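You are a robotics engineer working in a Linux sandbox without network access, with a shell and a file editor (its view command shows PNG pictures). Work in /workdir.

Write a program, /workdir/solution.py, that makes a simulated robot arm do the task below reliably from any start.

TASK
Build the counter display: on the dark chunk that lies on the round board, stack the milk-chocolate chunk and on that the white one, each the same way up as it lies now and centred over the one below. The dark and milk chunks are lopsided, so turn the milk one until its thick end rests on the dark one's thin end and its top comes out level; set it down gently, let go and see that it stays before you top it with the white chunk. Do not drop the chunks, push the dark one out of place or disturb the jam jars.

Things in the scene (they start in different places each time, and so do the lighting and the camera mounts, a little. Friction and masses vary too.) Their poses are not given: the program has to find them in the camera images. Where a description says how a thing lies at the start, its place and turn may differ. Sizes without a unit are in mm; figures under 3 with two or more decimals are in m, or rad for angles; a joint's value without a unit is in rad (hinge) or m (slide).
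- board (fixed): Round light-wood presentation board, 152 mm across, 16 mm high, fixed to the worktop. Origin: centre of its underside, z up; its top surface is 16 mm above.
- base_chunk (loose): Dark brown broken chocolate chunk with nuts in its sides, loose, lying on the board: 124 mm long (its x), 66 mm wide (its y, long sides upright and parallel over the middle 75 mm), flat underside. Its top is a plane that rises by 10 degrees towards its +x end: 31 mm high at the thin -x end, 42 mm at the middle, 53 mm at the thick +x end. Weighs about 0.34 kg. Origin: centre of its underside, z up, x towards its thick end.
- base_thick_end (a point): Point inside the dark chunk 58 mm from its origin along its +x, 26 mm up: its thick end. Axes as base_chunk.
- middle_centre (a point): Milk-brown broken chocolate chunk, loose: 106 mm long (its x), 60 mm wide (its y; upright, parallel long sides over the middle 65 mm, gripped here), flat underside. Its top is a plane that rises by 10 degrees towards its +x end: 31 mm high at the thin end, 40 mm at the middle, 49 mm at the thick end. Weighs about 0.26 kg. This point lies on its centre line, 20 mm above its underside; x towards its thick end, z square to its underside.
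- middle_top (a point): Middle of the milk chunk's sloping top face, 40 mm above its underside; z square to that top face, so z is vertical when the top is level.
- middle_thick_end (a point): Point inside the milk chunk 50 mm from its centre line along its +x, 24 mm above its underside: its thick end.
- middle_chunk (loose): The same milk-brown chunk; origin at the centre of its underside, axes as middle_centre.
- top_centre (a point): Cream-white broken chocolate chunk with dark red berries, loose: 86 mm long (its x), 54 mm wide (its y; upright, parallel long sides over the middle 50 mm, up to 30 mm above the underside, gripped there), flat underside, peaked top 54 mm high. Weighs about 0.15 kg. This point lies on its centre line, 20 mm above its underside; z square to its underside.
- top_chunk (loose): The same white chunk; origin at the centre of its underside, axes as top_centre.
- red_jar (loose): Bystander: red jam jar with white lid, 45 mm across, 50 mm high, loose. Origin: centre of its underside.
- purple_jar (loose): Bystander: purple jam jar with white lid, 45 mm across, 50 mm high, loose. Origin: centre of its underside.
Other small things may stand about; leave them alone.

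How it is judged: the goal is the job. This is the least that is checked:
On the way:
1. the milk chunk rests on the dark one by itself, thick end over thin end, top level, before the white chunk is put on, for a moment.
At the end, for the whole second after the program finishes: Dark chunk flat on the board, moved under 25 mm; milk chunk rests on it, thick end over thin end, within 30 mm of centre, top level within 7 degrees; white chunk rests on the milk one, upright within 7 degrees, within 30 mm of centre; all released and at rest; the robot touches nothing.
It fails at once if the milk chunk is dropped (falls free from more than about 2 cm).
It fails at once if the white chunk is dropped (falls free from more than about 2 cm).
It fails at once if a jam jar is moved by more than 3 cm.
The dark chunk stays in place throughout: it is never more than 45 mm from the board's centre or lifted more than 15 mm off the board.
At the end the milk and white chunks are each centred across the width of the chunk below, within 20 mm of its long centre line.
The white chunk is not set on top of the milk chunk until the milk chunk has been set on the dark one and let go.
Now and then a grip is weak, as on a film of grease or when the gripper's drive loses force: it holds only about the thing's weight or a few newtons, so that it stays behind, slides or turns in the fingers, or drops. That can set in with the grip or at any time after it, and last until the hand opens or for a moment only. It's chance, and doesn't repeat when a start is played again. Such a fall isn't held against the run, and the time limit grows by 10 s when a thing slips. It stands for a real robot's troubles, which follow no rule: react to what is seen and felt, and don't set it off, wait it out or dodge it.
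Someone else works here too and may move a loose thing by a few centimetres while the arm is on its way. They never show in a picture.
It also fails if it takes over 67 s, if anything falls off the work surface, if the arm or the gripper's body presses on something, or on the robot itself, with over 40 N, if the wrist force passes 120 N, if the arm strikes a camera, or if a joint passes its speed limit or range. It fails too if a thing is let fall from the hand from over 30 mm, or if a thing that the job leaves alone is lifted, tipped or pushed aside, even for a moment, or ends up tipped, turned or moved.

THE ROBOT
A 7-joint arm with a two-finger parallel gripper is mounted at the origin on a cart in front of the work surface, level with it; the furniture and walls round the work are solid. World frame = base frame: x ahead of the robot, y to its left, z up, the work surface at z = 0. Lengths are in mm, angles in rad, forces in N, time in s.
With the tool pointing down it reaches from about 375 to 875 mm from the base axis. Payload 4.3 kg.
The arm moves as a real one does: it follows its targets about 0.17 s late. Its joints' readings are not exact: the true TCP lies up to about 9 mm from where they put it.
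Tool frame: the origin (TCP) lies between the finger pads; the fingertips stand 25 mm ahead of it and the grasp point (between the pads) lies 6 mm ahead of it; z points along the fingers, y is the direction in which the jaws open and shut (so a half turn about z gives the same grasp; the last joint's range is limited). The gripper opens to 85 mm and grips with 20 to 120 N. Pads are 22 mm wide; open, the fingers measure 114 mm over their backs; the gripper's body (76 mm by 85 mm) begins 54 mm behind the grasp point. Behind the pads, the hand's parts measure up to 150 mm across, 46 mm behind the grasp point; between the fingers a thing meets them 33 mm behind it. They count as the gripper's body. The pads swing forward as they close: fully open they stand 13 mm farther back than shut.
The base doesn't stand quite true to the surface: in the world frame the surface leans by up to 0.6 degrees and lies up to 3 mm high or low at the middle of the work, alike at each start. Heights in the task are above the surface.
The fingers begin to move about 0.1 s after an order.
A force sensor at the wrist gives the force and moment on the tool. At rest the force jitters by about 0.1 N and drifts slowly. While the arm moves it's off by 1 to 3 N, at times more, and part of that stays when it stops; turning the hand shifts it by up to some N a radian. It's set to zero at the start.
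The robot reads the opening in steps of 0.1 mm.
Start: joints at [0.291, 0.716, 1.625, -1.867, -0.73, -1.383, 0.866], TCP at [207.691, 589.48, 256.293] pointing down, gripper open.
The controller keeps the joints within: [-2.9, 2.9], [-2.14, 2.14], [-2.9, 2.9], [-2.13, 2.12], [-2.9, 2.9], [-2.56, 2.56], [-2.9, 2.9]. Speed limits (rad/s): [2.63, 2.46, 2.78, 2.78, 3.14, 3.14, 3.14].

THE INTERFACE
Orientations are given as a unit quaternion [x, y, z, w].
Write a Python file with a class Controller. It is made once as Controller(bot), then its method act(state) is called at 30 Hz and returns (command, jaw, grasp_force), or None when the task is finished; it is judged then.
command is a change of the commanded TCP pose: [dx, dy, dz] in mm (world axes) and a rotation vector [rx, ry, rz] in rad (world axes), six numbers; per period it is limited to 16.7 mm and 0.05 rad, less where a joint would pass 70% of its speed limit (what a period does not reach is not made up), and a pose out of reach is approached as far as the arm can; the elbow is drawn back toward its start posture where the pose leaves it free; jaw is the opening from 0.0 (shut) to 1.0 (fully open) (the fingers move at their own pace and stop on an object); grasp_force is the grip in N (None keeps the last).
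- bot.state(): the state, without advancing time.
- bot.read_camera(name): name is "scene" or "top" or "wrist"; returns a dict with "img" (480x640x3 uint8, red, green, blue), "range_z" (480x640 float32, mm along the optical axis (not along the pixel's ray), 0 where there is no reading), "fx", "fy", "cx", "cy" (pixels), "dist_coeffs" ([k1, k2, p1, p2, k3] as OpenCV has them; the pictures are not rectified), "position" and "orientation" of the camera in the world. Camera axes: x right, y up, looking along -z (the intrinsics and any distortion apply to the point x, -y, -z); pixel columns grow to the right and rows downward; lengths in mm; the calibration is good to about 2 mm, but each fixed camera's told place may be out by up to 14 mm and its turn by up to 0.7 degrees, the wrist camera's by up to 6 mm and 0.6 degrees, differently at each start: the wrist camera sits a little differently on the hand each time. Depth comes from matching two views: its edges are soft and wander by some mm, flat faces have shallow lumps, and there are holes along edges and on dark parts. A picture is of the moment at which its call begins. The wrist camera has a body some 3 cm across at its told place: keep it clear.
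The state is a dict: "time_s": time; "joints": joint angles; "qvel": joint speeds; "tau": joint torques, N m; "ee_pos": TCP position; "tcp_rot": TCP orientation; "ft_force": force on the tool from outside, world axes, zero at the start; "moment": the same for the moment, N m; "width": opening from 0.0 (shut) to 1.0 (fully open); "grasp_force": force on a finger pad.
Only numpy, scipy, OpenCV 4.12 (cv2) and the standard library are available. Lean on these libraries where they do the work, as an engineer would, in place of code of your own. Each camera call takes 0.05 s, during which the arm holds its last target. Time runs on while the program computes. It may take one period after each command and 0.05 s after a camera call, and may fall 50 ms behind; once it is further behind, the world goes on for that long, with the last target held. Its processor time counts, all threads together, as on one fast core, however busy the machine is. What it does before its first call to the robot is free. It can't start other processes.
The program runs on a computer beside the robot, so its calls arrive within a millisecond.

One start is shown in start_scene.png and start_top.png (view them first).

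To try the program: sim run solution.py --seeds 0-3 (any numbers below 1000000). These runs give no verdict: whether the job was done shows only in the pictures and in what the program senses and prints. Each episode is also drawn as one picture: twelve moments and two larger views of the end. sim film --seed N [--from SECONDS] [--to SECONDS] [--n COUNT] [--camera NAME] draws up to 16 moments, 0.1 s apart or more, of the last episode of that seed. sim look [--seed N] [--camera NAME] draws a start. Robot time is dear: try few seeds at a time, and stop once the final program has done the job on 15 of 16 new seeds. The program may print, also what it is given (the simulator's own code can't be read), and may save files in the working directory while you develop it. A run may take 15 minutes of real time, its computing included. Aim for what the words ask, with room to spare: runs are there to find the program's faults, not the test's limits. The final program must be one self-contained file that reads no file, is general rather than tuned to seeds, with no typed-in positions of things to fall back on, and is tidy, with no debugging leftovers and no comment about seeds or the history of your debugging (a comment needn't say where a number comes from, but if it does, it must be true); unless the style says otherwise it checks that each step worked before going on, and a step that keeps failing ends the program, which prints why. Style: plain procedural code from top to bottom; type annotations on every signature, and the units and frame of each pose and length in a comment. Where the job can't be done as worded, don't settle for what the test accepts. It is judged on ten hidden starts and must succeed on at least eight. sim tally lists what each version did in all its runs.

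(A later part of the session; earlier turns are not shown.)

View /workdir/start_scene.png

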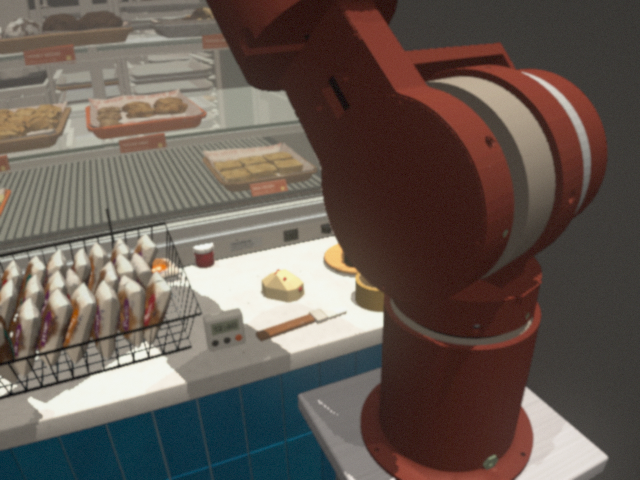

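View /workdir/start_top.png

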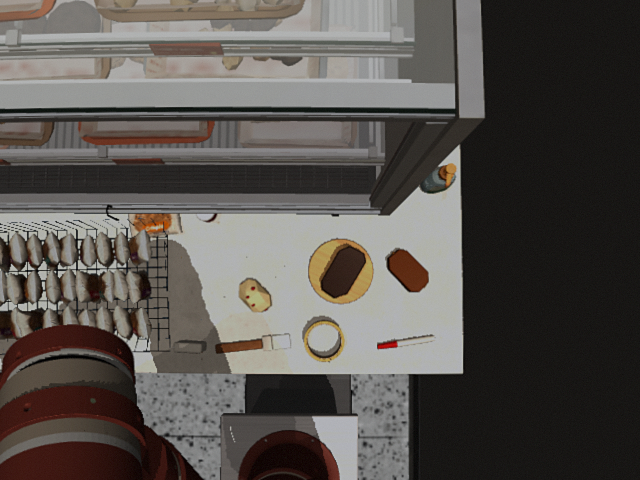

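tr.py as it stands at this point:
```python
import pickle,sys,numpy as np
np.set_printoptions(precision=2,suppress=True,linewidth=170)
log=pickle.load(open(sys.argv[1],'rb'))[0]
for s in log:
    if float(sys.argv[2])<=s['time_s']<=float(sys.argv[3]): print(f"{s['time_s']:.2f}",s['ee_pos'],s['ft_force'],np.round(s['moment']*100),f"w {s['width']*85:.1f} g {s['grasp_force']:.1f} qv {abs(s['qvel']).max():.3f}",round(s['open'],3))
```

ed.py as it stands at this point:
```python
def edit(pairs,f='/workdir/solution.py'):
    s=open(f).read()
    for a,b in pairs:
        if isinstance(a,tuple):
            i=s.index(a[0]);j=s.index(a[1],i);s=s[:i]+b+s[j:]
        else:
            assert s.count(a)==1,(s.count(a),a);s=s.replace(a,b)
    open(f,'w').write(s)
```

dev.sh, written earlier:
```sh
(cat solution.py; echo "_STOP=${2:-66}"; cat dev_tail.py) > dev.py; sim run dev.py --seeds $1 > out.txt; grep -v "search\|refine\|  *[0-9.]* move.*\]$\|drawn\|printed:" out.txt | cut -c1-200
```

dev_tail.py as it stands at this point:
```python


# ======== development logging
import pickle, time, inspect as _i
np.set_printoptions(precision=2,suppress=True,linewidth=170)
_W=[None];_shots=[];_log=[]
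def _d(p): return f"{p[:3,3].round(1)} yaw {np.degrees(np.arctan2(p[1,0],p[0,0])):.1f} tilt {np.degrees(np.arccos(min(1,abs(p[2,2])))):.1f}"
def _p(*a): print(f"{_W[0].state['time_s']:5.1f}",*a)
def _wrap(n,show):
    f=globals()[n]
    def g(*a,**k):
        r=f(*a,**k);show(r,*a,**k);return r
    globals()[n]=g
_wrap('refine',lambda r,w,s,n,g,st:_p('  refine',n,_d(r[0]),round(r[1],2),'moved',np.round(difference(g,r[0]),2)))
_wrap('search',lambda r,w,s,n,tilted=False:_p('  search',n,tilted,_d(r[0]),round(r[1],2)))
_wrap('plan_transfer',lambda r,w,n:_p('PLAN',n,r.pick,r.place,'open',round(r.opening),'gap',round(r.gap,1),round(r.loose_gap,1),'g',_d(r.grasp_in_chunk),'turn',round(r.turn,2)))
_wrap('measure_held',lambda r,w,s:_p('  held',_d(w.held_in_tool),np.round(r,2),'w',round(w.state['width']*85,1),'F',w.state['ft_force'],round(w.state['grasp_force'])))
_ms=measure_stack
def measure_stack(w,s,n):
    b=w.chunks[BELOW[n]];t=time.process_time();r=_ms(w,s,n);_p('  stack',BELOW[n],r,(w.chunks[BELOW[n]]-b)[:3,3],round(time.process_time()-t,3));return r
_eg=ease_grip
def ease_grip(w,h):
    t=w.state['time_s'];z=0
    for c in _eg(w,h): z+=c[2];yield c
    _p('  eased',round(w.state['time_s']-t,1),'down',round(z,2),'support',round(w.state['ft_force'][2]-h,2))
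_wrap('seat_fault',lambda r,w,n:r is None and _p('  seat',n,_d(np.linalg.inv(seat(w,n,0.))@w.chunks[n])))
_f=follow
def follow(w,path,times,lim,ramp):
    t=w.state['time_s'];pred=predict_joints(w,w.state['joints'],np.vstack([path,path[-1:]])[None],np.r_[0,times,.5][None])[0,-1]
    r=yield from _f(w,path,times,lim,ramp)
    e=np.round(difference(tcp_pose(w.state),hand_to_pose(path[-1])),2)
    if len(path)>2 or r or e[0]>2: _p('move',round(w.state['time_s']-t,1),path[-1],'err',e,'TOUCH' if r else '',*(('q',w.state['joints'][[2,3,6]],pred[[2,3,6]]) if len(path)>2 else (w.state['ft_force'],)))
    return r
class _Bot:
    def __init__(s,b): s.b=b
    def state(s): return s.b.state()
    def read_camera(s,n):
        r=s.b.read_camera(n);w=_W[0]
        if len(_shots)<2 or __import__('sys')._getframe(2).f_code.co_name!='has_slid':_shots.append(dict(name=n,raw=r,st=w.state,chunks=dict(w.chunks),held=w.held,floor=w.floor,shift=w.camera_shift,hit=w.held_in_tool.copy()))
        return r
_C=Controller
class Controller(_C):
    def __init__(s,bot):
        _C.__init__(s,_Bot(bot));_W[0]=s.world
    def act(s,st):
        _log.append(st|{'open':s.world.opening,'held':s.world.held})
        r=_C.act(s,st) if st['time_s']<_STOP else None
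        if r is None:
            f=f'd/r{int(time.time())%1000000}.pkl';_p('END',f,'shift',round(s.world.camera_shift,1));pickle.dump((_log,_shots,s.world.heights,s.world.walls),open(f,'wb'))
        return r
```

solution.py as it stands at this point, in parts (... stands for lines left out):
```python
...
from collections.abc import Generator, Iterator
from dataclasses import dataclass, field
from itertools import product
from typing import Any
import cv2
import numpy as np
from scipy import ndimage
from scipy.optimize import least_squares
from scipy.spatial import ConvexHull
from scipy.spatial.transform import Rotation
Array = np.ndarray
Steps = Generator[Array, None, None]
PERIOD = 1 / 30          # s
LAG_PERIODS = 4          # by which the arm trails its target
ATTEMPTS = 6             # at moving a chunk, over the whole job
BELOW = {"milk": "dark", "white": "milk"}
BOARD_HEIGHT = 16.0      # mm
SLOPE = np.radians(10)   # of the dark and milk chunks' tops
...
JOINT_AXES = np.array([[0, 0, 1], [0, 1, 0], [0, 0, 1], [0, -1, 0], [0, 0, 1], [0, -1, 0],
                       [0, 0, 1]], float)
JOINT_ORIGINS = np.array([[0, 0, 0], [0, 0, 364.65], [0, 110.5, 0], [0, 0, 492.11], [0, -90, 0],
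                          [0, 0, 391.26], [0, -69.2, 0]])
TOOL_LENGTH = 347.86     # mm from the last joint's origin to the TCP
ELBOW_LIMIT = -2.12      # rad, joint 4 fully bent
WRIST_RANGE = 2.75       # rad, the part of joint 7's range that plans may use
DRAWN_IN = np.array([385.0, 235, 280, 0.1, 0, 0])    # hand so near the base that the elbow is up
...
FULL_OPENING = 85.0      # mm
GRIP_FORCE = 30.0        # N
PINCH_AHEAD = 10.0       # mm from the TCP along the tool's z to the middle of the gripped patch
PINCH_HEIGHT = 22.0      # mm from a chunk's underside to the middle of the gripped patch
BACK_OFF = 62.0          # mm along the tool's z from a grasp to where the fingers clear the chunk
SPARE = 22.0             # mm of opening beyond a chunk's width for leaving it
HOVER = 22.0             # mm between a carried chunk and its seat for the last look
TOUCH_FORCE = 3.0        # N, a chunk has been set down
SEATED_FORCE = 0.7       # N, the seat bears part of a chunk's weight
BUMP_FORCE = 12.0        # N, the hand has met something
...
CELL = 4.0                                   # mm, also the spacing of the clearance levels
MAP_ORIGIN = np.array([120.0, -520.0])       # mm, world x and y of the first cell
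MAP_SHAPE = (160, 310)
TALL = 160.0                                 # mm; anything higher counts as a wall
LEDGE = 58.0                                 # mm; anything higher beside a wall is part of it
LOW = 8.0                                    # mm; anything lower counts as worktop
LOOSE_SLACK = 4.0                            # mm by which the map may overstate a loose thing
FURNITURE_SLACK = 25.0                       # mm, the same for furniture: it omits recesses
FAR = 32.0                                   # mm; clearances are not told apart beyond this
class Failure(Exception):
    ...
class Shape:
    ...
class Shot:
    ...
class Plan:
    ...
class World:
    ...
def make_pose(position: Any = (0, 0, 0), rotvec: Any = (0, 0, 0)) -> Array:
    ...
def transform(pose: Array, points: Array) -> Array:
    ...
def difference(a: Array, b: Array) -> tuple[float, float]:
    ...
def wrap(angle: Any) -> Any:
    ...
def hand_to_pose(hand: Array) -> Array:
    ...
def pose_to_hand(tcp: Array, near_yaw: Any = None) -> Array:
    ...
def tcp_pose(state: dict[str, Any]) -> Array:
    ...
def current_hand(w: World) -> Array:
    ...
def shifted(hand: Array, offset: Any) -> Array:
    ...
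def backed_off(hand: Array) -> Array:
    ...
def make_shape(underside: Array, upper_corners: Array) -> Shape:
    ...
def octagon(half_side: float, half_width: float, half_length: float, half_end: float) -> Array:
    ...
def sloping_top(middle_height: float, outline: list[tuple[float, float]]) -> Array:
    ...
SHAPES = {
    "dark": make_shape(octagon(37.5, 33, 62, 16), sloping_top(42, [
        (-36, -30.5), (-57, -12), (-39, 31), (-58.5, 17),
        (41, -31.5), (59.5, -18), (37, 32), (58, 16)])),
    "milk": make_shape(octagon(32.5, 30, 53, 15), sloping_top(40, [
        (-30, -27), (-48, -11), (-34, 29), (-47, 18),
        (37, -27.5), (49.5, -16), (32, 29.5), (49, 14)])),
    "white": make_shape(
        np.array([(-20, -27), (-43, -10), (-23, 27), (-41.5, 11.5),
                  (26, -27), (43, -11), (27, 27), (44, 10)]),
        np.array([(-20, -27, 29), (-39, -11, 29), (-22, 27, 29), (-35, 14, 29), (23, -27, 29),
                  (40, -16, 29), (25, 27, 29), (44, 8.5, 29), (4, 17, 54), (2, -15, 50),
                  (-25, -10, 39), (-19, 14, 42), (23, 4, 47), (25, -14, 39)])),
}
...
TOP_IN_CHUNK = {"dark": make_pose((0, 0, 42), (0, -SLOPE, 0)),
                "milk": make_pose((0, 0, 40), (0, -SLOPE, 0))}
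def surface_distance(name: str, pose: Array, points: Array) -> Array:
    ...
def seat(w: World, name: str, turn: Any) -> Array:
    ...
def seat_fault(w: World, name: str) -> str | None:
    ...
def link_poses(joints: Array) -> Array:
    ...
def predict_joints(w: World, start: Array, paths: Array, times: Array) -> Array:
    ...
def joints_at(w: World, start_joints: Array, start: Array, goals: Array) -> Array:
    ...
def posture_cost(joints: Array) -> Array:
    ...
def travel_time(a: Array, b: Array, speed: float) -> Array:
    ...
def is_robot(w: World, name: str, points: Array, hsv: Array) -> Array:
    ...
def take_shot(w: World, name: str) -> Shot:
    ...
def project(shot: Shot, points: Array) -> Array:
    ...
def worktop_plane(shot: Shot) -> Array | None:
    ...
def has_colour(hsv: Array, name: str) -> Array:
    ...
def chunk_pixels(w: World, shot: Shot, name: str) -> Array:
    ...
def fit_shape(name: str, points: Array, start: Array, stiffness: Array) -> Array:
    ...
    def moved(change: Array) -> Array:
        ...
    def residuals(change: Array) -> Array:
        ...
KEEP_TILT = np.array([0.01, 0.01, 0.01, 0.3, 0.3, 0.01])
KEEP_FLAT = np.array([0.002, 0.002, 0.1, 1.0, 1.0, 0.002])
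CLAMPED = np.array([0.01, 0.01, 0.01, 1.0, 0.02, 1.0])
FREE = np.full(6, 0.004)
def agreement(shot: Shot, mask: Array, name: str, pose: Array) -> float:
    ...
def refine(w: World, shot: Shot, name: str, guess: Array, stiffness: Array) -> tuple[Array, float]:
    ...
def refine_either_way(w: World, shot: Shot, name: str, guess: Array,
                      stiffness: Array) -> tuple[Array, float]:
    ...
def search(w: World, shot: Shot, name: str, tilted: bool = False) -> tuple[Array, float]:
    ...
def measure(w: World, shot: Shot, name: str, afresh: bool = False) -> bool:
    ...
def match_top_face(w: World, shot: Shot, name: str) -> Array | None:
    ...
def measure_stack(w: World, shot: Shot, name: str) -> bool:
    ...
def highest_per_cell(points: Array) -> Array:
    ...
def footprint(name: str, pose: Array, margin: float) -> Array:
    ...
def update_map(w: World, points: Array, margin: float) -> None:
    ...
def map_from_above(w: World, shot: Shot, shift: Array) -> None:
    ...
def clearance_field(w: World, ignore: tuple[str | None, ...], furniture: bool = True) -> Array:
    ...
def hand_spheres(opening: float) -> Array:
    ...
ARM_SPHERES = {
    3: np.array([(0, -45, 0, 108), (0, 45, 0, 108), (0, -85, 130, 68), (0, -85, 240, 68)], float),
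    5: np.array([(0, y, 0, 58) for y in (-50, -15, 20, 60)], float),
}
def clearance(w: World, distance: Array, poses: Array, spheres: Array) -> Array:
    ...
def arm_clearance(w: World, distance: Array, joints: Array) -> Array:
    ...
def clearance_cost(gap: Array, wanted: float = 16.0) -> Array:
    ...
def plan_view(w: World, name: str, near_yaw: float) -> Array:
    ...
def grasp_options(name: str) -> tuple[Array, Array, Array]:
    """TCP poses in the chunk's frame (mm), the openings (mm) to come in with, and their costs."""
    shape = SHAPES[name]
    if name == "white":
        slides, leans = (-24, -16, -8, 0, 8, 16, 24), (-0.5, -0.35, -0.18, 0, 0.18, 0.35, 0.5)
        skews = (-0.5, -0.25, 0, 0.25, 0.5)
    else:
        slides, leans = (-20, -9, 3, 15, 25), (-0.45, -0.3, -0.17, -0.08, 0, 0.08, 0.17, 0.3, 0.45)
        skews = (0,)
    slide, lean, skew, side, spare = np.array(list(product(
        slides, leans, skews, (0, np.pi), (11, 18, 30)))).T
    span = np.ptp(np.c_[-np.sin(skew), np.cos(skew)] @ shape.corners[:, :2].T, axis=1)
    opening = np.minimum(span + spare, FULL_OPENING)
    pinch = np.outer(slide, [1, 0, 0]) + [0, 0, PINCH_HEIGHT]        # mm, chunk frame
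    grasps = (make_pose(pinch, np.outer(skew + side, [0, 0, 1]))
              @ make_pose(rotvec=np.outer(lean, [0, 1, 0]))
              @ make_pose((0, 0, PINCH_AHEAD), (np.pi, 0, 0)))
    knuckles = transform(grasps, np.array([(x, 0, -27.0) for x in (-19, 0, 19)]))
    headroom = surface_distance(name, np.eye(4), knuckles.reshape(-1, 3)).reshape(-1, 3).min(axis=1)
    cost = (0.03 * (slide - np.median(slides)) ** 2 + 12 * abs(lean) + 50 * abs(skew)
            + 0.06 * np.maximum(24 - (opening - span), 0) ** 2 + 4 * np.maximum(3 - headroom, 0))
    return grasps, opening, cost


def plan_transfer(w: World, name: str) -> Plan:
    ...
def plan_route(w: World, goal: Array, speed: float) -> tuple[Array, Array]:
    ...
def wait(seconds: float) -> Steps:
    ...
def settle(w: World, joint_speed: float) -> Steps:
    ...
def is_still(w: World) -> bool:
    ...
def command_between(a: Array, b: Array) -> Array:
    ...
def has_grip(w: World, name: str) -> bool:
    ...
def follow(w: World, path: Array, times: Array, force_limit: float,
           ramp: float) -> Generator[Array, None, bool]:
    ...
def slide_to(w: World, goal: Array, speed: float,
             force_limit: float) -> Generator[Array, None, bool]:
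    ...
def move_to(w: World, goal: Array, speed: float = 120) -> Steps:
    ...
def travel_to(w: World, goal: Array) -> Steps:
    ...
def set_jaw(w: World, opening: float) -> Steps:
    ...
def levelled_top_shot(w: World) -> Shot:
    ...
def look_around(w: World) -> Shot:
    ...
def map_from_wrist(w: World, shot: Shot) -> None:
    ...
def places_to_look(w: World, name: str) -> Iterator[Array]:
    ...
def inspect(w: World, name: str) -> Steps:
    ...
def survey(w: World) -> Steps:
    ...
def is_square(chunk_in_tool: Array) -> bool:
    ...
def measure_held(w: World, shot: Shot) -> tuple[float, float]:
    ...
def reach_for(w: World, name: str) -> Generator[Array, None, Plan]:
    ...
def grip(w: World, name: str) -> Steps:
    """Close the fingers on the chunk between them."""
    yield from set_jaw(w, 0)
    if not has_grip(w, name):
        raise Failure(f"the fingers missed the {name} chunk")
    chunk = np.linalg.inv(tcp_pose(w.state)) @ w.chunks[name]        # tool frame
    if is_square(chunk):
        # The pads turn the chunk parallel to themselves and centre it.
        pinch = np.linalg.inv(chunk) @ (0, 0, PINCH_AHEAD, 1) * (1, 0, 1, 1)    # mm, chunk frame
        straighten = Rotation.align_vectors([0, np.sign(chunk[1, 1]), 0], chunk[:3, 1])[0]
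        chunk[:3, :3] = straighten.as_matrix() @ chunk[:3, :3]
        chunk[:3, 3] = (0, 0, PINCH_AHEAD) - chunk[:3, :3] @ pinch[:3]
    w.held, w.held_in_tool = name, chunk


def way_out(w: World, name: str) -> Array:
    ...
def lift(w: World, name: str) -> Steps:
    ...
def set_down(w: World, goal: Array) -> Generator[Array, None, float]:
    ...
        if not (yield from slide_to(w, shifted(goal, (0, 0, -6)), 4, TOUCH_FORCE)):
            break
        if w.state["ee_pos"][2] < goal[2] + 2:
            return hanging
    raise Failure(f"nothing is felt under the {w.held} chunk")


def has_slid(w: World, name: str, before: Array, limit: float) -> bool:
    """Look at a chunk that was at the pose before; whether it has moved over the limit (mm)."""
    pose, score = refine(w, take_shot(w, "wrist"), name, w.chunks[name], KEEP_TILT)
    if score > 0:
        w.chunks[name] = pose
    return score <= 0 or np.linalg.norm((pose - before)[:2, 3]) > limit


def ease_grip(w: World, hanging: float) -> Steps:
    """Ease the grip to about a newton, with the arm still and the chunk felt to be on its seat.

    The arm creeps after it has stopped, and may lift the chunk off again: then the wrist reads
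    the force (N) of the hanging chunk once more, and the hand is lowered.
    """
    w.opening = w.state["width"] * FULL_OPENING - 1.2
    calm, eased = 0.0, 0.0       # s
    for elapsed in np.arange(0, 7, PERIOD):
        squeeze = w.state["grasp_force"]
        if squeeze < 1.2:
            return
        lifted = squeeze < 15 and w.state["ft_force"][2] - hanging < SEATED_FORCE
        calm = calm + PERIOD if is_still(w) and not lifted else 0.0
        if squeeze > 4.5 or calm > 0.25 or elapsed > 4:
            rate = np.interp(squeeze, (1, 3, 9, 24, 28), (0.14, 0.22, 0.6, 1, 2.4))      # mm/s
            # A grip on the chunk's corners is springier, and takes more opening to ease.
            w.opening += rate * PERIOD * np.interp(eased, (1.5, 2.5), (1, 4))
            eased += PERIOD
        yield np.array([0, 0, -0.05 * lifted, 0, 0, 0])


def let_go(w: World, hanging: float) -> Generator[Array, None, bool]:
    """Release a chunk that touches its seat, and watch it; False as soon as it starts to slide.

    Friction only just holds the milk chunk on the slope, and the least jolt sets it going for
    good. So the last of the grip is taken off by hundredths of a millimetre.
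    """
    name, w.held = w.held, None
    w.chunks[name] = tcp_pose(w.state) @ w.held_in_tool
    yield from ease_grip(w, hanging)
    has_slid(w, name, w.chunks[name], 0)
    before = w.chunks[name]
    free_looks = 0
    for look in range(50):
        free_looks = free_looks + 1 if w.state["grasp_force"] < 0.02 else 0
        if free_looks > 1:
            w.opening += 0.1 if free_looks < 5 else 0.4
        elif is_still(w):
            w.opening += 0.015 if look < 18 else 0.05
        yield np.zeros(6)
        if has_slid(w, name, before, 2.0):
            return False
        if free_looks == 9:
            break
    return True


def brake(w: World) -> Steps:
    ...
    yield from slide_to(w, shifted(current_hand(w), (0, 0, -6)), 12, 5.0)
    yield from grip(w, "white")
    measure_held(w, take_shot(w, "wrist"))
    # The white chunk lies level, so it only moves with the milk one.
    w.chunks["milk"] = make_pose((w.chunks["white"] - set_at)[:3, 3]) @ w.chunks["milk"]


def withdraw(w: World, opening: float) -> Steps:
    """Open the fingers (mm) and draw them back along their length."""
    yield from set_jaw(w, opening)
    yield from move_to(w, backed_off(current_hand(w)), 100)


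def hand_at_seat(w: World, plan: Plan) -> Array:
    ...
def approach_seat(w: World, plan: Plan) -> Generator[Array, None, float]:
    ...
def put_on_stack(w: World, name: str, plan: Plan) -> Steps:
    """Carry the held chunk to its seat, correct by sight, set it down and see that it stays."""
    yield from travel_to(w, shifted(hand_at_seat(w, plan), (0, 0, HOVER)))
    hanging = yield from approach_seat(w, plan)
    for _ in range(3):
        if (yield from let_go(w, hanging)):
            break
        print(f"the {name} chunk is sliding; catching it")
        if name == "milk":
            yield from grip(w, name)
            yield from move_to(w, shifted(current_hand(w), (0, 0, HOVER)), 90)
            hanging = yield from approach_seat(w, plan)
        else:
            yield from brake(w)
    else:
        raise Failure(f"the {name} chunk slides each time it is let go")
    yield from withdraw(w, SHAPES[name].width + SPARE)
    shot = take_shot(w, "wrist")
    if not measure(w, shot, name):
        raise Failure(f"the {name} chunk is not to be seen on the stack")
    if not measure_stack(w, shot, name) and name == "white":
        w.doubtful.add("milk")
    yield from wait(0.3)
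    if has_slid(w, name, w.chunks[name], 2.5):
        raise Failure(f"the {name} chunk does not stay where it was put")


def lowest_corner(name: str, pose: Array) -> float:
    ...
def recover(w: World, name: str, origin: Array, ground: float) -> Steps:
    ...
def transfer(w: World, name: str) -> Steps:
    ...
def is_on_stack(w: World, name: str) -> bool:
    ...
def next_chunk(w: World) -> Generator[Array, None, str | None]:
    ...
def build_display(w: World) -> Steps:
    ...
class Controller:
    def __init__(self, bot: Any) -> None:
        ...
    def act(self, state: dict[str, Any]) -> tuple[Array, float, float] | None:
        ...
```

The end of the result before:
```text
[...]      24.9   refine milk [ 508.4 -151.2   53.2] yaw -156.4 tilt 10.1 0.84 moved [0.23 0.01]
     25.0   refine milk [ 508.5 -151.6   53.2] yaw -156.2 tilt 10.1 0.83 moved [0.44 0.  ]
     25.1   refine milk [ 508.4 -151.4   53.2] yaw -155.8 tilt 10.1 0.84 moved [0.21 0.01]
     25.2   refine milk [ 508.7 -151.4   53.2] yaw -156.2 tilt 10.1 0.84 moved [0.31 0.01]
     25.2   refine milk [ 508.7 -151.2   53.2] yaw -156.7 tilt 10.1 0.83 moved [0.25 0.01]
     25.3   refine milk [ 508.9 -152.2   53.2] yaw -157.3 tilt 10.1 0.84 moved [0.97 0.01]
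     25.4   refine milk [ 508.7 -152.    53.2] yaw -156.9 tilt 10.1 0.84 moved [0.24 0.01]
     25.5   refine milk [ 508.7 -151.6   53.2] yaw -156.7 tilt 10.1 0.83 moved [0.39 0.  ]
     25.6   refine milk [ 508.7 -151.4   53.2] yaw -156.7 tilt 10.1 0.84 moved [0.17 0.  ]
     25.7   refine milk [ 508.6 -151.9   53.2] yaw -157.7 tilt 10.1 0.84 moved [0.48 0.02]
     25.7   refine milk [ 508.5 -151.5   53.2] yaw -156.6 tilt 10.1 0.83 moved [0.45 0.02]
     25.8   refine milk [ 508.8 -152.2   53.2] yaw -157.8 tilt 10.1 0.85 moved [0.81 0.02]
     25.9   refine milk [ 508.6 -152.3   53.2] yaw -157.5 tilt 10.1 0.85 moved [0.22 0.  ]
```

```bash
cd /workdir && python3 tr.py d/r218289.pkl 19.2 20.0 | cut -c1-120; echo; python3 tr.py d/r218289.pkl 25.6 26.5| cut -c1-120;  awk '/^seed 103:/,/^seed 104:/' out.txt | awk '$1>25.8 && $1<36' | grep refine;  python3 tr.py d/r218289.pkl 32.6 34.4| cut -c1-120
```

```text
19.24 [ 500.26 -154.76   82.39] [-1.12  1.   -0.06] [-2. 15.  2.] w 59.9 g 0.0 qv 0.001 59.956
19.32 [ 500.26 -154.76   82.39] [-1.2   1.   -0.06] [-2. 16.  1.] w 59.9 g 0.0 qv 0.001 60.056
19.41 [ 500.26 -154.76   82.39] [-1.22  1.04 -0.09] [-1. 15.  1.] w 60.1 g 0.0 qv 0.001 60.156
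19.49 [ 500.2  -154.92   82.38] [-1.37  0.98  0.03] [-2. 16.  2.] w 60.1 g 0.0 qv 0.005 60.256
19.57 [ 500.16 -155.07   82.39] [-1.24  0.81  0.09] [-2. 16.  1.] w 60.2 g 0.0 qv 0.002 60.656
19.66 [ 500.14 -155.13   82.38] [-1.25  0.97  0.02] [-2. 15.  1.] w 60.5 g 0.0 qv 0.001 61.056
19.74 [ 500.14 -155.13   82.39] [-1.19  0.87 -0.04] [-1. 16.  2.] w 60.9 g 0.0 qv 0.001 61.456
19.82 [ 500.14 -155.13   82.39] [-1.11  0.96 -0.1 ] [-1. 15.  1.] w 61.3 g 0.0 qv 0.001 61.856
19.91 [ 500.14 -155.13   82.39] [-1.17  1.01 -0.14] [-1. 15.  2.] w 61.7 g 0.0 qv 0.000 0
19.94 [ 500.14 -155.13   82.39] [-1.12  1.1  -0.09] [-1. 16.  1.] w 61.8 g 0.0 qv 0.001 0
19.98 [ 500.14 -155.13   82.39] [-1.22  0.98 -0.09] [-2. 16.  1.] w 61.8 g 0.0 qv 0.001 0

25.66 [ 508.55 -151.44   84.36] [-1.37  0.81 -0.44] [-4. 18.  2.] w 59.8 g 0.2 qv 0.001 59.868
25.74 [ 508.55 -151.44   84.36] [-1.35  0.86 -0.18] [-4. 17.  1.] w 59.9 g 0.1 qv 0.001 59.883
25.82 [ 508.55 -151.44   84.35] [-1.25  0.94 -0.19] [-3. 16.  1.] w 59.9 g 0.1 qv 0.009 59.898
25.91 [ 508.56 -151.43   84.35] [-1.35  0.98 -0.09] [-2. 16.  2.] w 59.9 g 0.0 qv 0.001 59.898
25.99 [ 508.56 -151.42   84.35] [-1.44  1.08 -0.16] [-1. 16.  2.] w 59.9 g 0.0 qv 0.001 59.913
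26.07 [ 508.57 -151.42   84.35] [-1.31  1.11 -0.15] [-2. 16.  1.] w 59.9 g 0.0 qv 0.001 60.013
26.16 [ 508.57 -151.42   84.35] [-1.29  1.09 -0.14] [-1. 16.  2.] w 59.9 g 0.0 qv 0.001 60.113
26.24 [ 508.57 -151.42   84.35] [-1.38  1.05 -0.26] [-2. 16.  1.] w 60.1 g 0.0 qv 0.001 0
26.27 [ 508.57 -151.42   84.35] [-1.39  1.02 -0.13] [-1. 16.  1.] w 60.1 g 0.0 qv 0.001 0
26.31 [ 508.57 -151.42   84.35] [-1.25  1.04 -0.17] [-1. 16.  2.] w 60.1 g 0.0 qv 0.001 0
26.34 [ 508.62 -151.46   84.45] [-4.62 -0.08 18.  ] [19. 29.  1.] w 59.4 g 28.7 qv 0.002 0
26.38 [ 508.64 -151.49   84.52] [-3.18  0.84  3.22] [ 4. 41.  5.] w 59.3 g 31.4 qv 0.004 0
26.41 [ 508.69 -151.51   84.61] [-1.21  1.05 -2.08] [-3. 19.  2.] w 59.3 g 32.7 qv 0.004 0
26.44 [ 508.71 -151.52   84.65] [-1.36  1.07 -2.15] [-3. 20.  1.] w 59.3 g 32.7 qv 0.001 0
26.48 [ 508.71 -151.52   84.67] [-1.38  1.12 -2.24] [-3. 19.  2.] w 59.3 g 32.7 qv 0.001 0
     25.9   refine milk [ 508.6 -152.3   53.2] yaw -157.5 tilt 10.1 0.85 moved [0.22 0.  ]
     26.0   refine milk [ 508.  -151.7   53. ] yaw -156.5 tilt 10.0 0.84 moved [0.84 0.02]
     26.1   refine milk [ 506.9 -152.2   52.8] yaw -157.0 tilt 10.0 0.86 moved [1.26 0.01]
     26.2   refine milk [ 505.1 -152.7   52.5] yaw -156.5 tilt 10.0 0.89 moved [1.88 0.01]
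     27.1   refine milk [ 502.3 -154.8   74.7] yaw -155.5 tilt 10.2 0.94 moved [4.4 0. ]
     32.8   refine milk [ 507.6 -151.2   52.9] yaw -156.8 tilt 10.0 0.95 moved [0.62 0.02]
     32.8   refine milk [ 507.4 -151.1   52.9] yaw -155.9 tilt 10.0 0.95 moved [0.23 0.01]
     32.9   refine milk [ 507.7 -151.3   52.9] yaw -156.6 tilt 10.0 0.95 moved [0.38 0.01]
     33.0   refine milk [ 507.3 -151.3   52.9] yaw -156.8 tilt 10.0 0.96 moved [0.38 0.  ]
     33.1   refine milk [ 507.4 -151.6   52.9] yaw -157.2 tilt 10.0 0.97 moved [0.37 0.01]
     33.2   refine milk [ 507.  -150.7   52.9] yaw -156.7 tilt 10.0 0.96 moved [0.96 0.01]
     33.3   refine milk [ 507.7 -151.4   52.9] yaw -156.8 tilt 10.0 0.95 moved [0.96 0.  ]
     33.3   refine milk [ 507.5 -151.2   52.9] yaw -156.8 tilt 10.0 0.96 moved [0.34 0.  ]
     33.4   refine milk [ 507.6 -151.3   52.9] yaw -156.8 tilt 10.0 0.95 moved [0.17 0.  ]
     33.5   refine milk [ 507.7 -151.4   52.9] yaw -157.1 tilt 10.0 0.95 moved [0.11 0.01]
     33.6   refine milk [ 507.7 -151.4   52.9] yaw -157.1 tilt 10.0 0.95 moved [0.08 0.  ]
     33.7   refine milk [ 507.7 -151.1   52.9] yaw -156.5 tilt 10.0 0.95 moved [0.31 0.01]
     33.8   refine milk [ 507.4 -150.8   52.9] yaw -156.0 tilt 10.0 0.95 moved [0.44 0.01]
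     33.8   refine milk [ 507.5 -150.9   52.9] yaw -156.2 tilt 10.0 0.95 moved [0.15 0.  ]
     33.9   refine milk [ 507.5 -151.    52.9] yaw -156.2 tilt 10.0 0.96 moved [0.15 0.  ]
     35.4   refine milk [ 508.2 -151.5   52.9] yaw -157.0 tilt 10.0 0.99 moved [0.79 0.01]
     35.8   refine milk [ 507.8 -151.3   52.9] yaw -157.0 tilt 9.9 0.99 moved [0.47 0.  ]
32.62 [ 515.13 -147.75   86.63] [-1.05  0.5   3.27] [-6.  5. -0.] w 59.8 g 1.8 qv 0.002 59.79
32.66 [ 515.13 -147.74   86.63] [-1.19  0.48  2.71] [-5.  8. -0.] w 59.8 g 1.6 qv 0.001 59.796
32.69 [ 515.12 -147.74   86.63] [-1.05  0.47  2.09] [-7.  8. -0.] w 59.8 g 1.4 qv 0.001 59.801
32.73 [ 515.12 -147.74   86.62] [-1.15  0.56  1.95] [-6. 11. -0.] w 59.8 g 1.2 qv 0.001 59.807
32.76 [ 515.12 -147.74   86.63] [-1.09  0.58  1.64] [-6. 11. -0.] w 59.8 g 1.1 qv 0.001 59.811
32.84 [ 515.12 -147.74   86.62] [-1.11  0.65  1.03] [-7. 13. -0.] w 59.8 g 0.7 qv 0.001 59.826
32.92 [ 515.12 -147.74   86.63] [-1.05  0.72  0.53] [-6. 12.  0.] w 59.8 g 0.5 qv 0.001 59.841
33.01 [ 515.12 -147.74   86.62] [-1.08  0.85  0.2 ] [-5. 13.  0.] w 59.8 g 0.2 qv 0.001 59.856
33.09 [ 515.12 -147.73   86.62] [-1.16  0.96 -0.17] [-3. 14.  0.] w 59.8 g 0.1 qv 0.000 59.871
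33.17 [ 515.12 -147.74   86.62] [-1.13  1.11 -0.25] [-2. 16.  1.] w 59.9 g 0.0 qv 0.001 59.886
33.26 [ 515.12 -147.73   86.62] [-1.24  1.1  -0.29] [-1. 16.  1.] w 59.9 g 0.0 qv 0.001 59.901
33.34 [ 515.12 -147.73   86.62] [-1.2   1.02 -0.3 ] [-1. 16.  1.] w 59.9 g 0.0 qv 0.001 60.001
33.42 [ 515.12 -147.73   86.62] [-1.2   1.06 -0.26] [-3. 15.  0.] w 59.9 g 0.0 qv 0.000 60.101
33.51 [ 515.12 -147.74   86.62] [-1.18  1.02 -0.31] [-1. 15.  1.] w 60.1 g 0.0 qv 0.001 60.201
33.59 [ 515.12 -147.74   86.62] [-1.21  1.08 -0.25] [-1. 15.  1.] w 60.2 g 0.0 qv 0.001 60.601
33.67 [ 515.11 -147.73   86.62] [-1.16  1.05 -0.25] [-2. 16.  2.] w 60.5 g 0.0 qv 0.001 61.001
33.76 [ 515.11 -147.74   86.62] [-1.09  1.05 -0.24] [-1. 16.  1.] w 60.9 g 0.0 qv 0.001 61.401
33.84 [ 515.12 -147.73   86.62] [-1.09  1.07 -0.13] [-2. 16.  1.] w 61.3 g 0.0 qv 0.001 61.801
33.92 [ 515.11 -147.73   86.62] [-1.09  1.07 -0.19] [-2. 16.  1.] w 61.7 g 0.0 qv 0.001 62.201
34.01 [ 515.11 -147.74   86.62] [-1.14  1.1  -0.19] [-2. 16.  1.] w 62.1 g 0.0 qv 0.001 82.0
34.04 [ 515.11 -147.73   86.62] [-1.18  1.07 -0.26] [-1. 15.  1.] w 62.2 g 0.0 qv 0.001 82.0
34.08 [ 515.12 -147.73   86.62] [-1.2   1.1  -0.21] [-1. 16.  2.] w 62.2 g 0.0 qv 0.001 82.0
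34.11 [ 515.12 -147.74   86.62] [-1.23  1.16 -0.03] [-2. 15.  1.] w 65.7 g 0.0 qv 0.001 82.0
34.14 [ 515.12 -147.74   86.62] [-1.14  1.09 -0.19] [-1. 15.  1.] w 70.3 g 0.0 qv 0.001 82.0
34.17 [ 515.12 -147.73   86.62] [-1.2   1.09 -0.2 ] [-2. 15.  1.] w 74.8 g 0.0 qv 0.001 82.0
34.21 [ 515.12 -147.74   86.62] [-1.19  0.96 -0.27] [-1. 16.  1.] w 79.1 g 0.0 qv 0.001 82.0
34.24 [ 515.11 -147.73   86.62] [-1.13  1.15 -0.19] [-1. 16.  2.] w 81.7 g 0.0 qv 0.001 82.0
34.27 [ 515.12 -147.73   86.62] [-1.2   1.07 -0.18] [-1. 15.  1.] w 82.0 g 0.0 qv 0.001 82.0
34.31 [ 515.11 -147.74   86.62] [-1.24  1.06 -0.3 ] [-1. 15.  2.] w 82.0 g 0.0 qv 0.002 82.0
34.34 [ 515.11 -147.74   86.62] [-1.19  1.03 -0.28] [-2. 15.  1.] w 82.0 g 0.0 qv 0.001 82.0
34.38 [ 515.12 -147.74   86.62] [-1.1   1.19 -0.17] [-2. 15.  1.] w 82.0 g 0.0 qv 0.001 82.0
```

```bash
cd /workdir && cat > e.py <<'EOF'
from ed import edit
edit([
('''    w.opening = w.state["width"] * FULL_OPENING - 1.2
    calm''','''    calm'''),
("if squeeze > 4.5 or calm","if squeeze > 7 or calm"),
(('def let_go(','def withdraw('),'''def open_and_watch(w: World, name: str) -> Generator[Array, None, bool]:
    """Take off the last of the grip, watching the chunk; False as soon as it starts to slide."""
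    has_slid(w, name, w.chunks[name], 0)
    before = w.chunks[name]
    free_looks = 0
    for look in range(50):
        free_looks = free_looks + 1 if w.state["grasp_force"] < 0.02 else 0
        if free_looks > 1:
            w.opening += 0.3 if free_looks == 2 else 0.5
        elif is_still(w):
            w.opening += 0.015 if look < 18 else 0.05
        yield np.zeros(6)
        if has_slid(w, name, before, 2.0):
            return False
        if free_looks == 8:
            break
    return True


def pinch(w: World, opening: float) -> Steps:
    """Close the fingers to an opening (mm), and on from there until they just hold the chunk."""
    w.opening = opening
    yield from wait(0.2)
    for _ in range(30):
        if w.state["grasp_force"] > 0.8:
            break
        w.opening -= 0.1
        yield np.zeros(6)
    yield from wait(0.4)


def let_go(w: World, hanging: float) -> Generator[Array, None, bool]:
    """Release a chunk that touches its seat; False, with the chunk pinched, if it will not stay.

    Friction may only just hold the milk chunk on the slope, and then the least jolt sets it going
    for good. So the grip is taken off by hundredths of a millimetre, and a slide is caught.
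    """
    name, w.held = w.held, None
    w.chunks[name] = tcp_pose(w.state) @ w.held_in_tool
    w.opening = w.state["width"] * FULL_OPENING - 1.2
    for _ in range(3):
        yield from ease_grip(w, hanging)
        touching = w.opening
        if (yield from open_and_watch(w, name)):
            return True
        print(f"the {name} chunk is sliding; catching it")
        yield from pinch(w, touching - 0.08)
    return False


'''),
(('''    hanging = yield from approach_seat(w, plan)
    for _ in range(3):''','''    else:
        raise Failure(f"the {name} chunk slides each'''),'''    for _ in range(2):
        hanging = yield from approach_seat(w, plan)
        if (yield from let_go(w, hanging)):
            break
        has_slid(w, name, w.chunks[name], 0)
        yield from grip(w, name)
        yield from move_to(w, shifted(current_hand(w), (0, 0, HOVER)), 90)
'''),
('''        pinch = np.linalg.inv(chunk) @ (0, 0, PINCH_AHEAD, 1) * (1, 0, 1, 1)    # mm''','''        patch = np.linalg.inv(chunk) @ (0, 0, PINCH_AHEAD, 1) * (1, 0, 1, 1)    # mm'''),
("chunk[:3, :3] @ pinch[:3]","chunk[:3, :3] @ patch[:3]"),
("    pinch = np.outer(slide","    patch = np.outer(slide"),
("make_pose(pinch, np.outer","make_pose(patch, np.outer"),
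(('def has_slid(','def ease_grip('),'''def track(w: World, name: str) -> Array:
    """Look at a chunk that may be creeping; returns its world x and y (mm), NaN if it is gone."""
    pose, score = refine(w, take_shot(w, "wrist"), name, w.chunks[name], KEEP_TILT)
    if score <= 0:
        return np.full(2, np.nan)
    w.chunks[name] = pose
    return pose[:2, 3]


def has_stayed(w: World, name: str, before: Array, limit: float) -> bool:
    """Look whether a chunk is still within a limit (mm) of the world x and y (mm) before."""
    return bool(np.linalg.norm(track(w, name) - before) < limit)


'''),
('''    has_slid(w, name, w.chunks[name], 0)
    before = w.chunks[name]
''','''    before = track(w, name)
'''),
("if has_slid(w, name, before, 2.0):","if not has_stayed(w, name, before, 2.0):"),
("        has_slid(w, name, w.chunks[name], 0)\n","        track(w, name)\n"),
('''    yield from wait(0.3)
    if has_slid(w, name, w.chunks[name], 2.5):''','''    before = track(w, name)
    yield from wait(0.3)
    if not has_stayed(w, name, before, 2.5):'''),
])
edit([("'has_slid'","'track'")],'dev_tail.py')
EOF
python3 e.py; awk 'length>100{print FILENAME": "FNR": "length}' solution.py;  sh dev.sh 3,103,106-109 | grep -v "PLAN milk\|stack\|seat milk"; sim tally | tail -2
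```

```text
seed 3: ran (48.77 s, 1.93 s of it while the program computed)
  peaks (forces smoothed over 0.04 s; joint_speed as a share of its limit): {'wrist_N': 26.32, 'joint_speed': 0.56}; upsets: ['middle_chunk was moved 25 mm at 4.4 s']
     10.8   held [ 7.3  0.7 29.9] yaw -180.0 tilt 9.6 [0.73 0.  ] w 59.4 F [ 0.05  0.29 -2.67] 33
     13.8   held [ 7.1  0.1 29.9] yaw -180.0 tilt 9.5 [0.24 0.  ] w 59.4 F [-0.14 -0.79 -2.58] 33
     19.5   eased 1.9 down 0.0 support 1.27
     23.1 PLAN white [555.22 120.38  30.62   0.85   0.26  -0.23] [470.37 -60.14 128.01   0.27   0.1   -0.33] open 72 gap 5.5 14.8 g [-27.4   0.   31.4] yaw 0.0 tilt 20.1 turn 3.67
     25.0 PLAN white [572.8  110.48  31.14   0.74   0.34  -0.37] [502.06 -80.69 126.93   1.34   0.49  -0.1 ] open 81 gap -3.5 26.3 g [-28.2   2.3  30.8] yaw -28.6 tilt 28.6 turn 5.24
    the map leaves the hand 3 mm too little room; feeling the way
     32.0   held [10.6 -3.5 42.5] yaw -33.2 tilt 30.7 [9.76 0.04] w 53.7 F [ 0.48 -0.25 -1.13] 29
     34.4   held [10.6 -3.6 42.4] yaw -33.7 tilt 31.0 [0.06 0.01] w 53.7 F [-0.03 -0.02 -1.64] 29
     42.2   eased 4.2 down -1.3 support 1.02
     47.4   seat white [-3.9  1.9 -0.5] yaw -60.0 tilt 0.3
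    the display stands
     47.4 END d/r218522.pkl shift -0.7
seed 103: ran (62.73 s, 4.52 s of it while the program computed)
  peaks (forces smoothed over 0.04 s; joint_speed as a share of its limit): {'wrist_N': 18.82, 'joint_speed': 0.56}; upsets: ['middle_chunk was moved 18 mm at 3.2 s']
     10.1   held [-1.3  4.9 30. ] yaw 0.0 tilt 0.1 [5.02 0.  ] w 59.3 F [-1.09 -0.1  -1.81] 33
     13.0   held [-1.4  0.4 30.1] yaw 0.0 tilt 0.1 [0.44 0.  ] w 59.3 F [-1.33  0.75 -1.87] 33
     17.1   eased 1.8 down -0.55 support 2.75
     20.4 PLAN white [ 377.14 -230.53   25.2    -1.48    0.      0.  ] [ 501.22 -153.66  124.55   -2.72    0.      0.  ] open 72 gap 11.1 11.1 g [ 0.  0. 32.] yaw 180.0 tilt 0.0 turn 3.14
     22.0 PLAN white [ 380.35 -228.22   26.99   -1.1     0.     -0.  ] [ 501.22 -153.66  124.55    0.42    0.      0.  ] open 72 gap 10.9 10.9 g [ 0.  0. 32.] yaw 0.0 tilt 0.0 turn 3.14
     25.9   held [ 0.3 -0.7 31.3] yaw 0.0 tilt 0.4 [0.78 0.01] w 53.2 F [-1.22 -0.04 -0.95] 32
     28.2   held [ 0.2 -0.1 31.3] yaw 0.0 tilt 0.3 [0.08 0.  ] w 53.2 F [-0.09 -0.41 -1.18] 32
     33.8   eased 2.6 down -2.05 support 3.25
    the white chunk is sliding; catching it
     40.2   eased 4.5 down -6.7 support 0.23
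    the white chunk is sliding; catching it
     42.0   eased 0.0 down 0 support 1.11
    the white chunk is sliding; catching it
    the fingers missed the white chunk
     46.6 PLAN white [ 499.86 -156.36   92.94    0.52    0.     -0.01] [ 504.87 -152.02  123.95    0.42    0.      0.  ] open 84 gap 13.8 8.6 g [ 0.  0. 32.] yaw 0.0 tilt 0.0 turn 3.14
     47.8 PLAN white [ 419.1  -192.69   29.07   -1.77    0.32    0.21] [ 510.39 -148.62  123.79   -0.08   -0.01   -0.18] open 81 gap -12.2 -12.2 g [ 6.4  0.9 31.8] yaw -28.6 tilt 10.3 turn 3.14
    there is no room for the hand at the white chunk or at its seat
     49.4 PLAN white [ 419.1  -192.69   29.07   -1.77    0.32    0.21] [ 510.39 -148.62  123.79   -0.08   -0.01   -0.18] open 81 gap -12.2 -12.2 g [ 6.4  0.9 31.8] yaw -28.6 tilt 10.3 turn 3.14
     52.2 PLAN white [ 406.65 -165.24   45.87   -0.99    0.08   -0.09] [ 479.2  -164.79  122.72    0.67    0.31   -0.39] open 75 gap -10.6 -10.6 g [-28.6  -1.2  30.8] yaw 14.3 tilt 28.6 turn 3.14
    there is no room for the hand at the white chunk or at its seat
     54.3 PLAN white [ 406.65 -165.24   45.87   -0.99    0.08   -0.09] [ 479.2  -164.79  122.72    0.67    0.31   -0.39] open 75 gap -10.6 -10.6 g [-28.6  -1.2  30.8] yaw 14.3 tilt 28.6 turn 3.14
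     55.9 PLAN white [ 406.93 -165.38   46.2    -1.01    0.07   -0.07] [ 479.2  -164.79  122.72    0.67    0.31   -0.39] open 75 gap -5.8 -10.4 g [-28.6  -1.2  30.8] yaw 14.3 tilt 28.6 turn 3.14
    there is no room for the hand at the white chunk or at its seat
     57.4 PLAN white [ 406.93 -165.38   46.2    -1.01    0.07   -0.07] [ 479.2  -164.79  122.72    0.67    0.31   -0.39] open 75 gap -5.8 -10.4 g [-28.6  -1.2  30.8] yaw 14.3 tilt 28.6 turn 3.14
     58.6 PLAN white [ 407.33 -165.28   46.31   -1.02    0.07   -0.07] [ 479.2  -164.79  122.72    0.67    0.31   -0.39] open 75 gap -6.1 -11.3 g [-28.6  -1.2  30.8] yaw 14.3 tilt 28.6 turn 3.14
    there is no room for the hand at the white chunk or at its seat
     60.2 PLAN white [ 407.33 -165.28   46.31   -1.02    0.07   -0.07] [ 479.2  -164.79  122.72    0.67    0.31   -0.39] open 75 gap -6.1 -11.3 g [-28.6  -1.2  30.8] yaw 14.3 tilt 28.6 turn 3.14
    stopped: the white chunk is still not in place after 6 attempts
     61.3 END d/r218531.pkl shift -4.2
seed 106: stopped at 12.34 s: the force at the wrist passed 120 N (12.34 s, 1.32 s of it while the program computed)
  peaks (forces smoothed over 0.04 s; joint_speed as a share of its limit): {'wrist_N': 145.13, 'joint_speed': 0.56}
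     11.5   held [ 3.3  1.4 35.5] yaw -180.0 tilt 1.1 [3.99 0.02] w 59.1 F [ 0.73 -0.27 -2.26] 37
    the hand met something on its way
seed 107: ran (41.35 s, 1.97 s of it while the program computed)
  peaks (forces smoothed over 0.04 s; joint_speed as a share of its limit): {'wrist_N': 26.7, 'joint_speed': 0.56}
     10.8   held [ 3.   2.  31.4] yaw 180.0 tilt 0.1 [2.14 0.  ] w 59.5 F [ 0.84  0.35 -2.5 ] 33
     13.2   held [ 3.  -0.2 31.5] yaw 180.0 tilt 0.1 [0.19 0.  ] w 59.5 F [-0.13 -0.19 -4.12] 33
     19.2   eased 2.9 down -2.0 support 4.85
     22.8 PLAN white [465.48 173.99  27.52   1.53   0.     0.  ] [525.95  15.49 124.86   1.22   0.01  -0.01] open 84 gap 31.7 32.0 g [ 0.  0. 32.] yaw 0.0 tilt 0.0 turn 3.14
     24.2 PLAN white [465.76 172.01  29.77   1.36   0.     0.  ] [525.95  15.49 124.86   1.22   0.01  -0.01] open 84 gap 31.7 32.0 g [ 0.  0. 32.] yaw 0.0 tilt 0.0 turn 3.14
     28.4   held [-0.2  1.3 32. ] yaw -0.0 tilt 0.3 [1.47 0.01] w 53.2 F [ 0.62  0.38 -0.52] 32
     30.5   held [-0.1  0.1 32. ] yaw -0.0 tilt 0.2 [0.08 0.  ] w 53.2 F [ 0.33  0.05 -1.26] 32
     36.5   eased 2.7 down -2.15 support 2.62
     40.0   seat white [-0.5  1.9 -0.3] yaw 179.4 tilt 0.2
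    the display stands
     40.0 END d/r218507.pkl shift -3.3
seed 108: ran (40.9 s, 1.9 s of it while the program computed)
  peaks (forces smoothed over 0.04 s; joint_speed as a share of its limit): {'wrist_N': 28.42, 'joint_speed': 0.56}; upsets: ['middle_chunk was moved 27 mm at 3.2 s']
     11.8   held [-2.2  1.7 31.1] yaw 0.0 tilt 0.1 [1.77 0.  ] w 59.3 F [ 0.63 -1.08 -2.24] 33
     14.6   held [-2.2 -0.  31.1] yaw 0.0 tilt 0.0 [0.06 0.  ] w 59.3 F [-0.78 -0.99 -2.77] 33
     17.9   eased 0.8 down 0.0 support 2.4
     21.6 PLAN white [ 421.04 -325.45   21.64   -0.93   -0.14   -0.11] [ 473.17 -179.76  121.47    0.18    0.03   -0.17] open 84 gap 13.6 32.0 g [ 9.8 -0.  31.8] yaw 180.0 tilt 10.3 turn 0.0
     23.8 PLAN white [ 418.99 -324.34   22.11   -1.03   -0.15   -0.09] [ 481.05 -178.34  121.42    0.18    0.03   -0.17] open 84 gap 14.1 32.0 g [-1.8  0.  31.8] yaw 0.0 tilt 10.3 turn 3.14
     28.1   held [-4.2 -0.7 31. ] yaw 0.0 tilt 10.4 [0.84 0.  ] w 53.2 F [ 0.06 -1.29 -1.3 ] 32
     29.9   held [-4.2  0.  31. ] yaw 0.0 tilt 10.6 [0.07 0.  ] w 53.2 F [ 0.57  0.09 -2.32] 32
     36.4   eased 3.7 down -1.8 support 3.29
     39.5   seat white [-1.9  1.2 -0.3] yaw 179.1 tilt 0.4
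    the display stands
     39.5 END d/r218537.pkl shift -1.0
seed 109: ran (38.57 s, 1.87 s of it while the program computed)
  peaks (forces smoothed over 0.04 s; joint_speed as a share of its limit): {'wrist_N': 29.31, 'joint_speed': 0.56}
     10.3   held [ 2.9  6.1 31.7] yaw -180.0 tilt 0.1 [6.12 0.  ] w 59.3 F [ 0.31 -0.39 -1.19] 33
     12.8   held [ 2.5 -0.2 31.6] yaw -180.0 tilt 0.1 [0.46 0.  ] w 59.3 F [ 0.1   1.07 -1.85] 33
     17.1   eased 1.3 down -0.05 support 0.87
     20.4 PLAN white [416.21 159.61  26.84   1.02   0.     0.  ] [545.2   44.02 127.38   3.05  -0.     0.  ] open 84 gap 25.3 25.3 g [ 0.  0. 32.] yaw 0.0 tilt 0.0 turn 0.0
     22.2 PLAN white [411.7  163.78  31.5    0.88   0.    -0.  ] [545.2   44.02 127.38   3.05  -0.     0.  ] open 84 gap 20.5 20.5 g [ 0.  0. 32.] yaw 0.0 tilt 0.0 turn 0.0
     26.4   held [-0.4  1.  31.4] yaw 0.0 tilt 0.4 [1.14 0.01] w 53.1 F [ 0.2   0.54 -1.58] 32
     28.8   held [-0.3  0.  31.5] yaw 0.0 tilt 0.3 [0.13 0.  ] w 53.1 F [ 0.52 -0.76 -1.8 ] 32
     33.6   eased 1.3 down -0.1 support 0.29
     37.2   seat white [-1.7  0.6 -0.4] yaw -1.7 tilt 0.9
    the display stands
     37.2 END d/r218565.pkl shift -7.1
6 run
version 20, dev.py: 6 runs, on seeds 3,103,106-109; peak wrist force 145 N, highest fall 9 mm, largest shift of a thing to be left alone 0 mm
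The program as it stands hasn't run.
```

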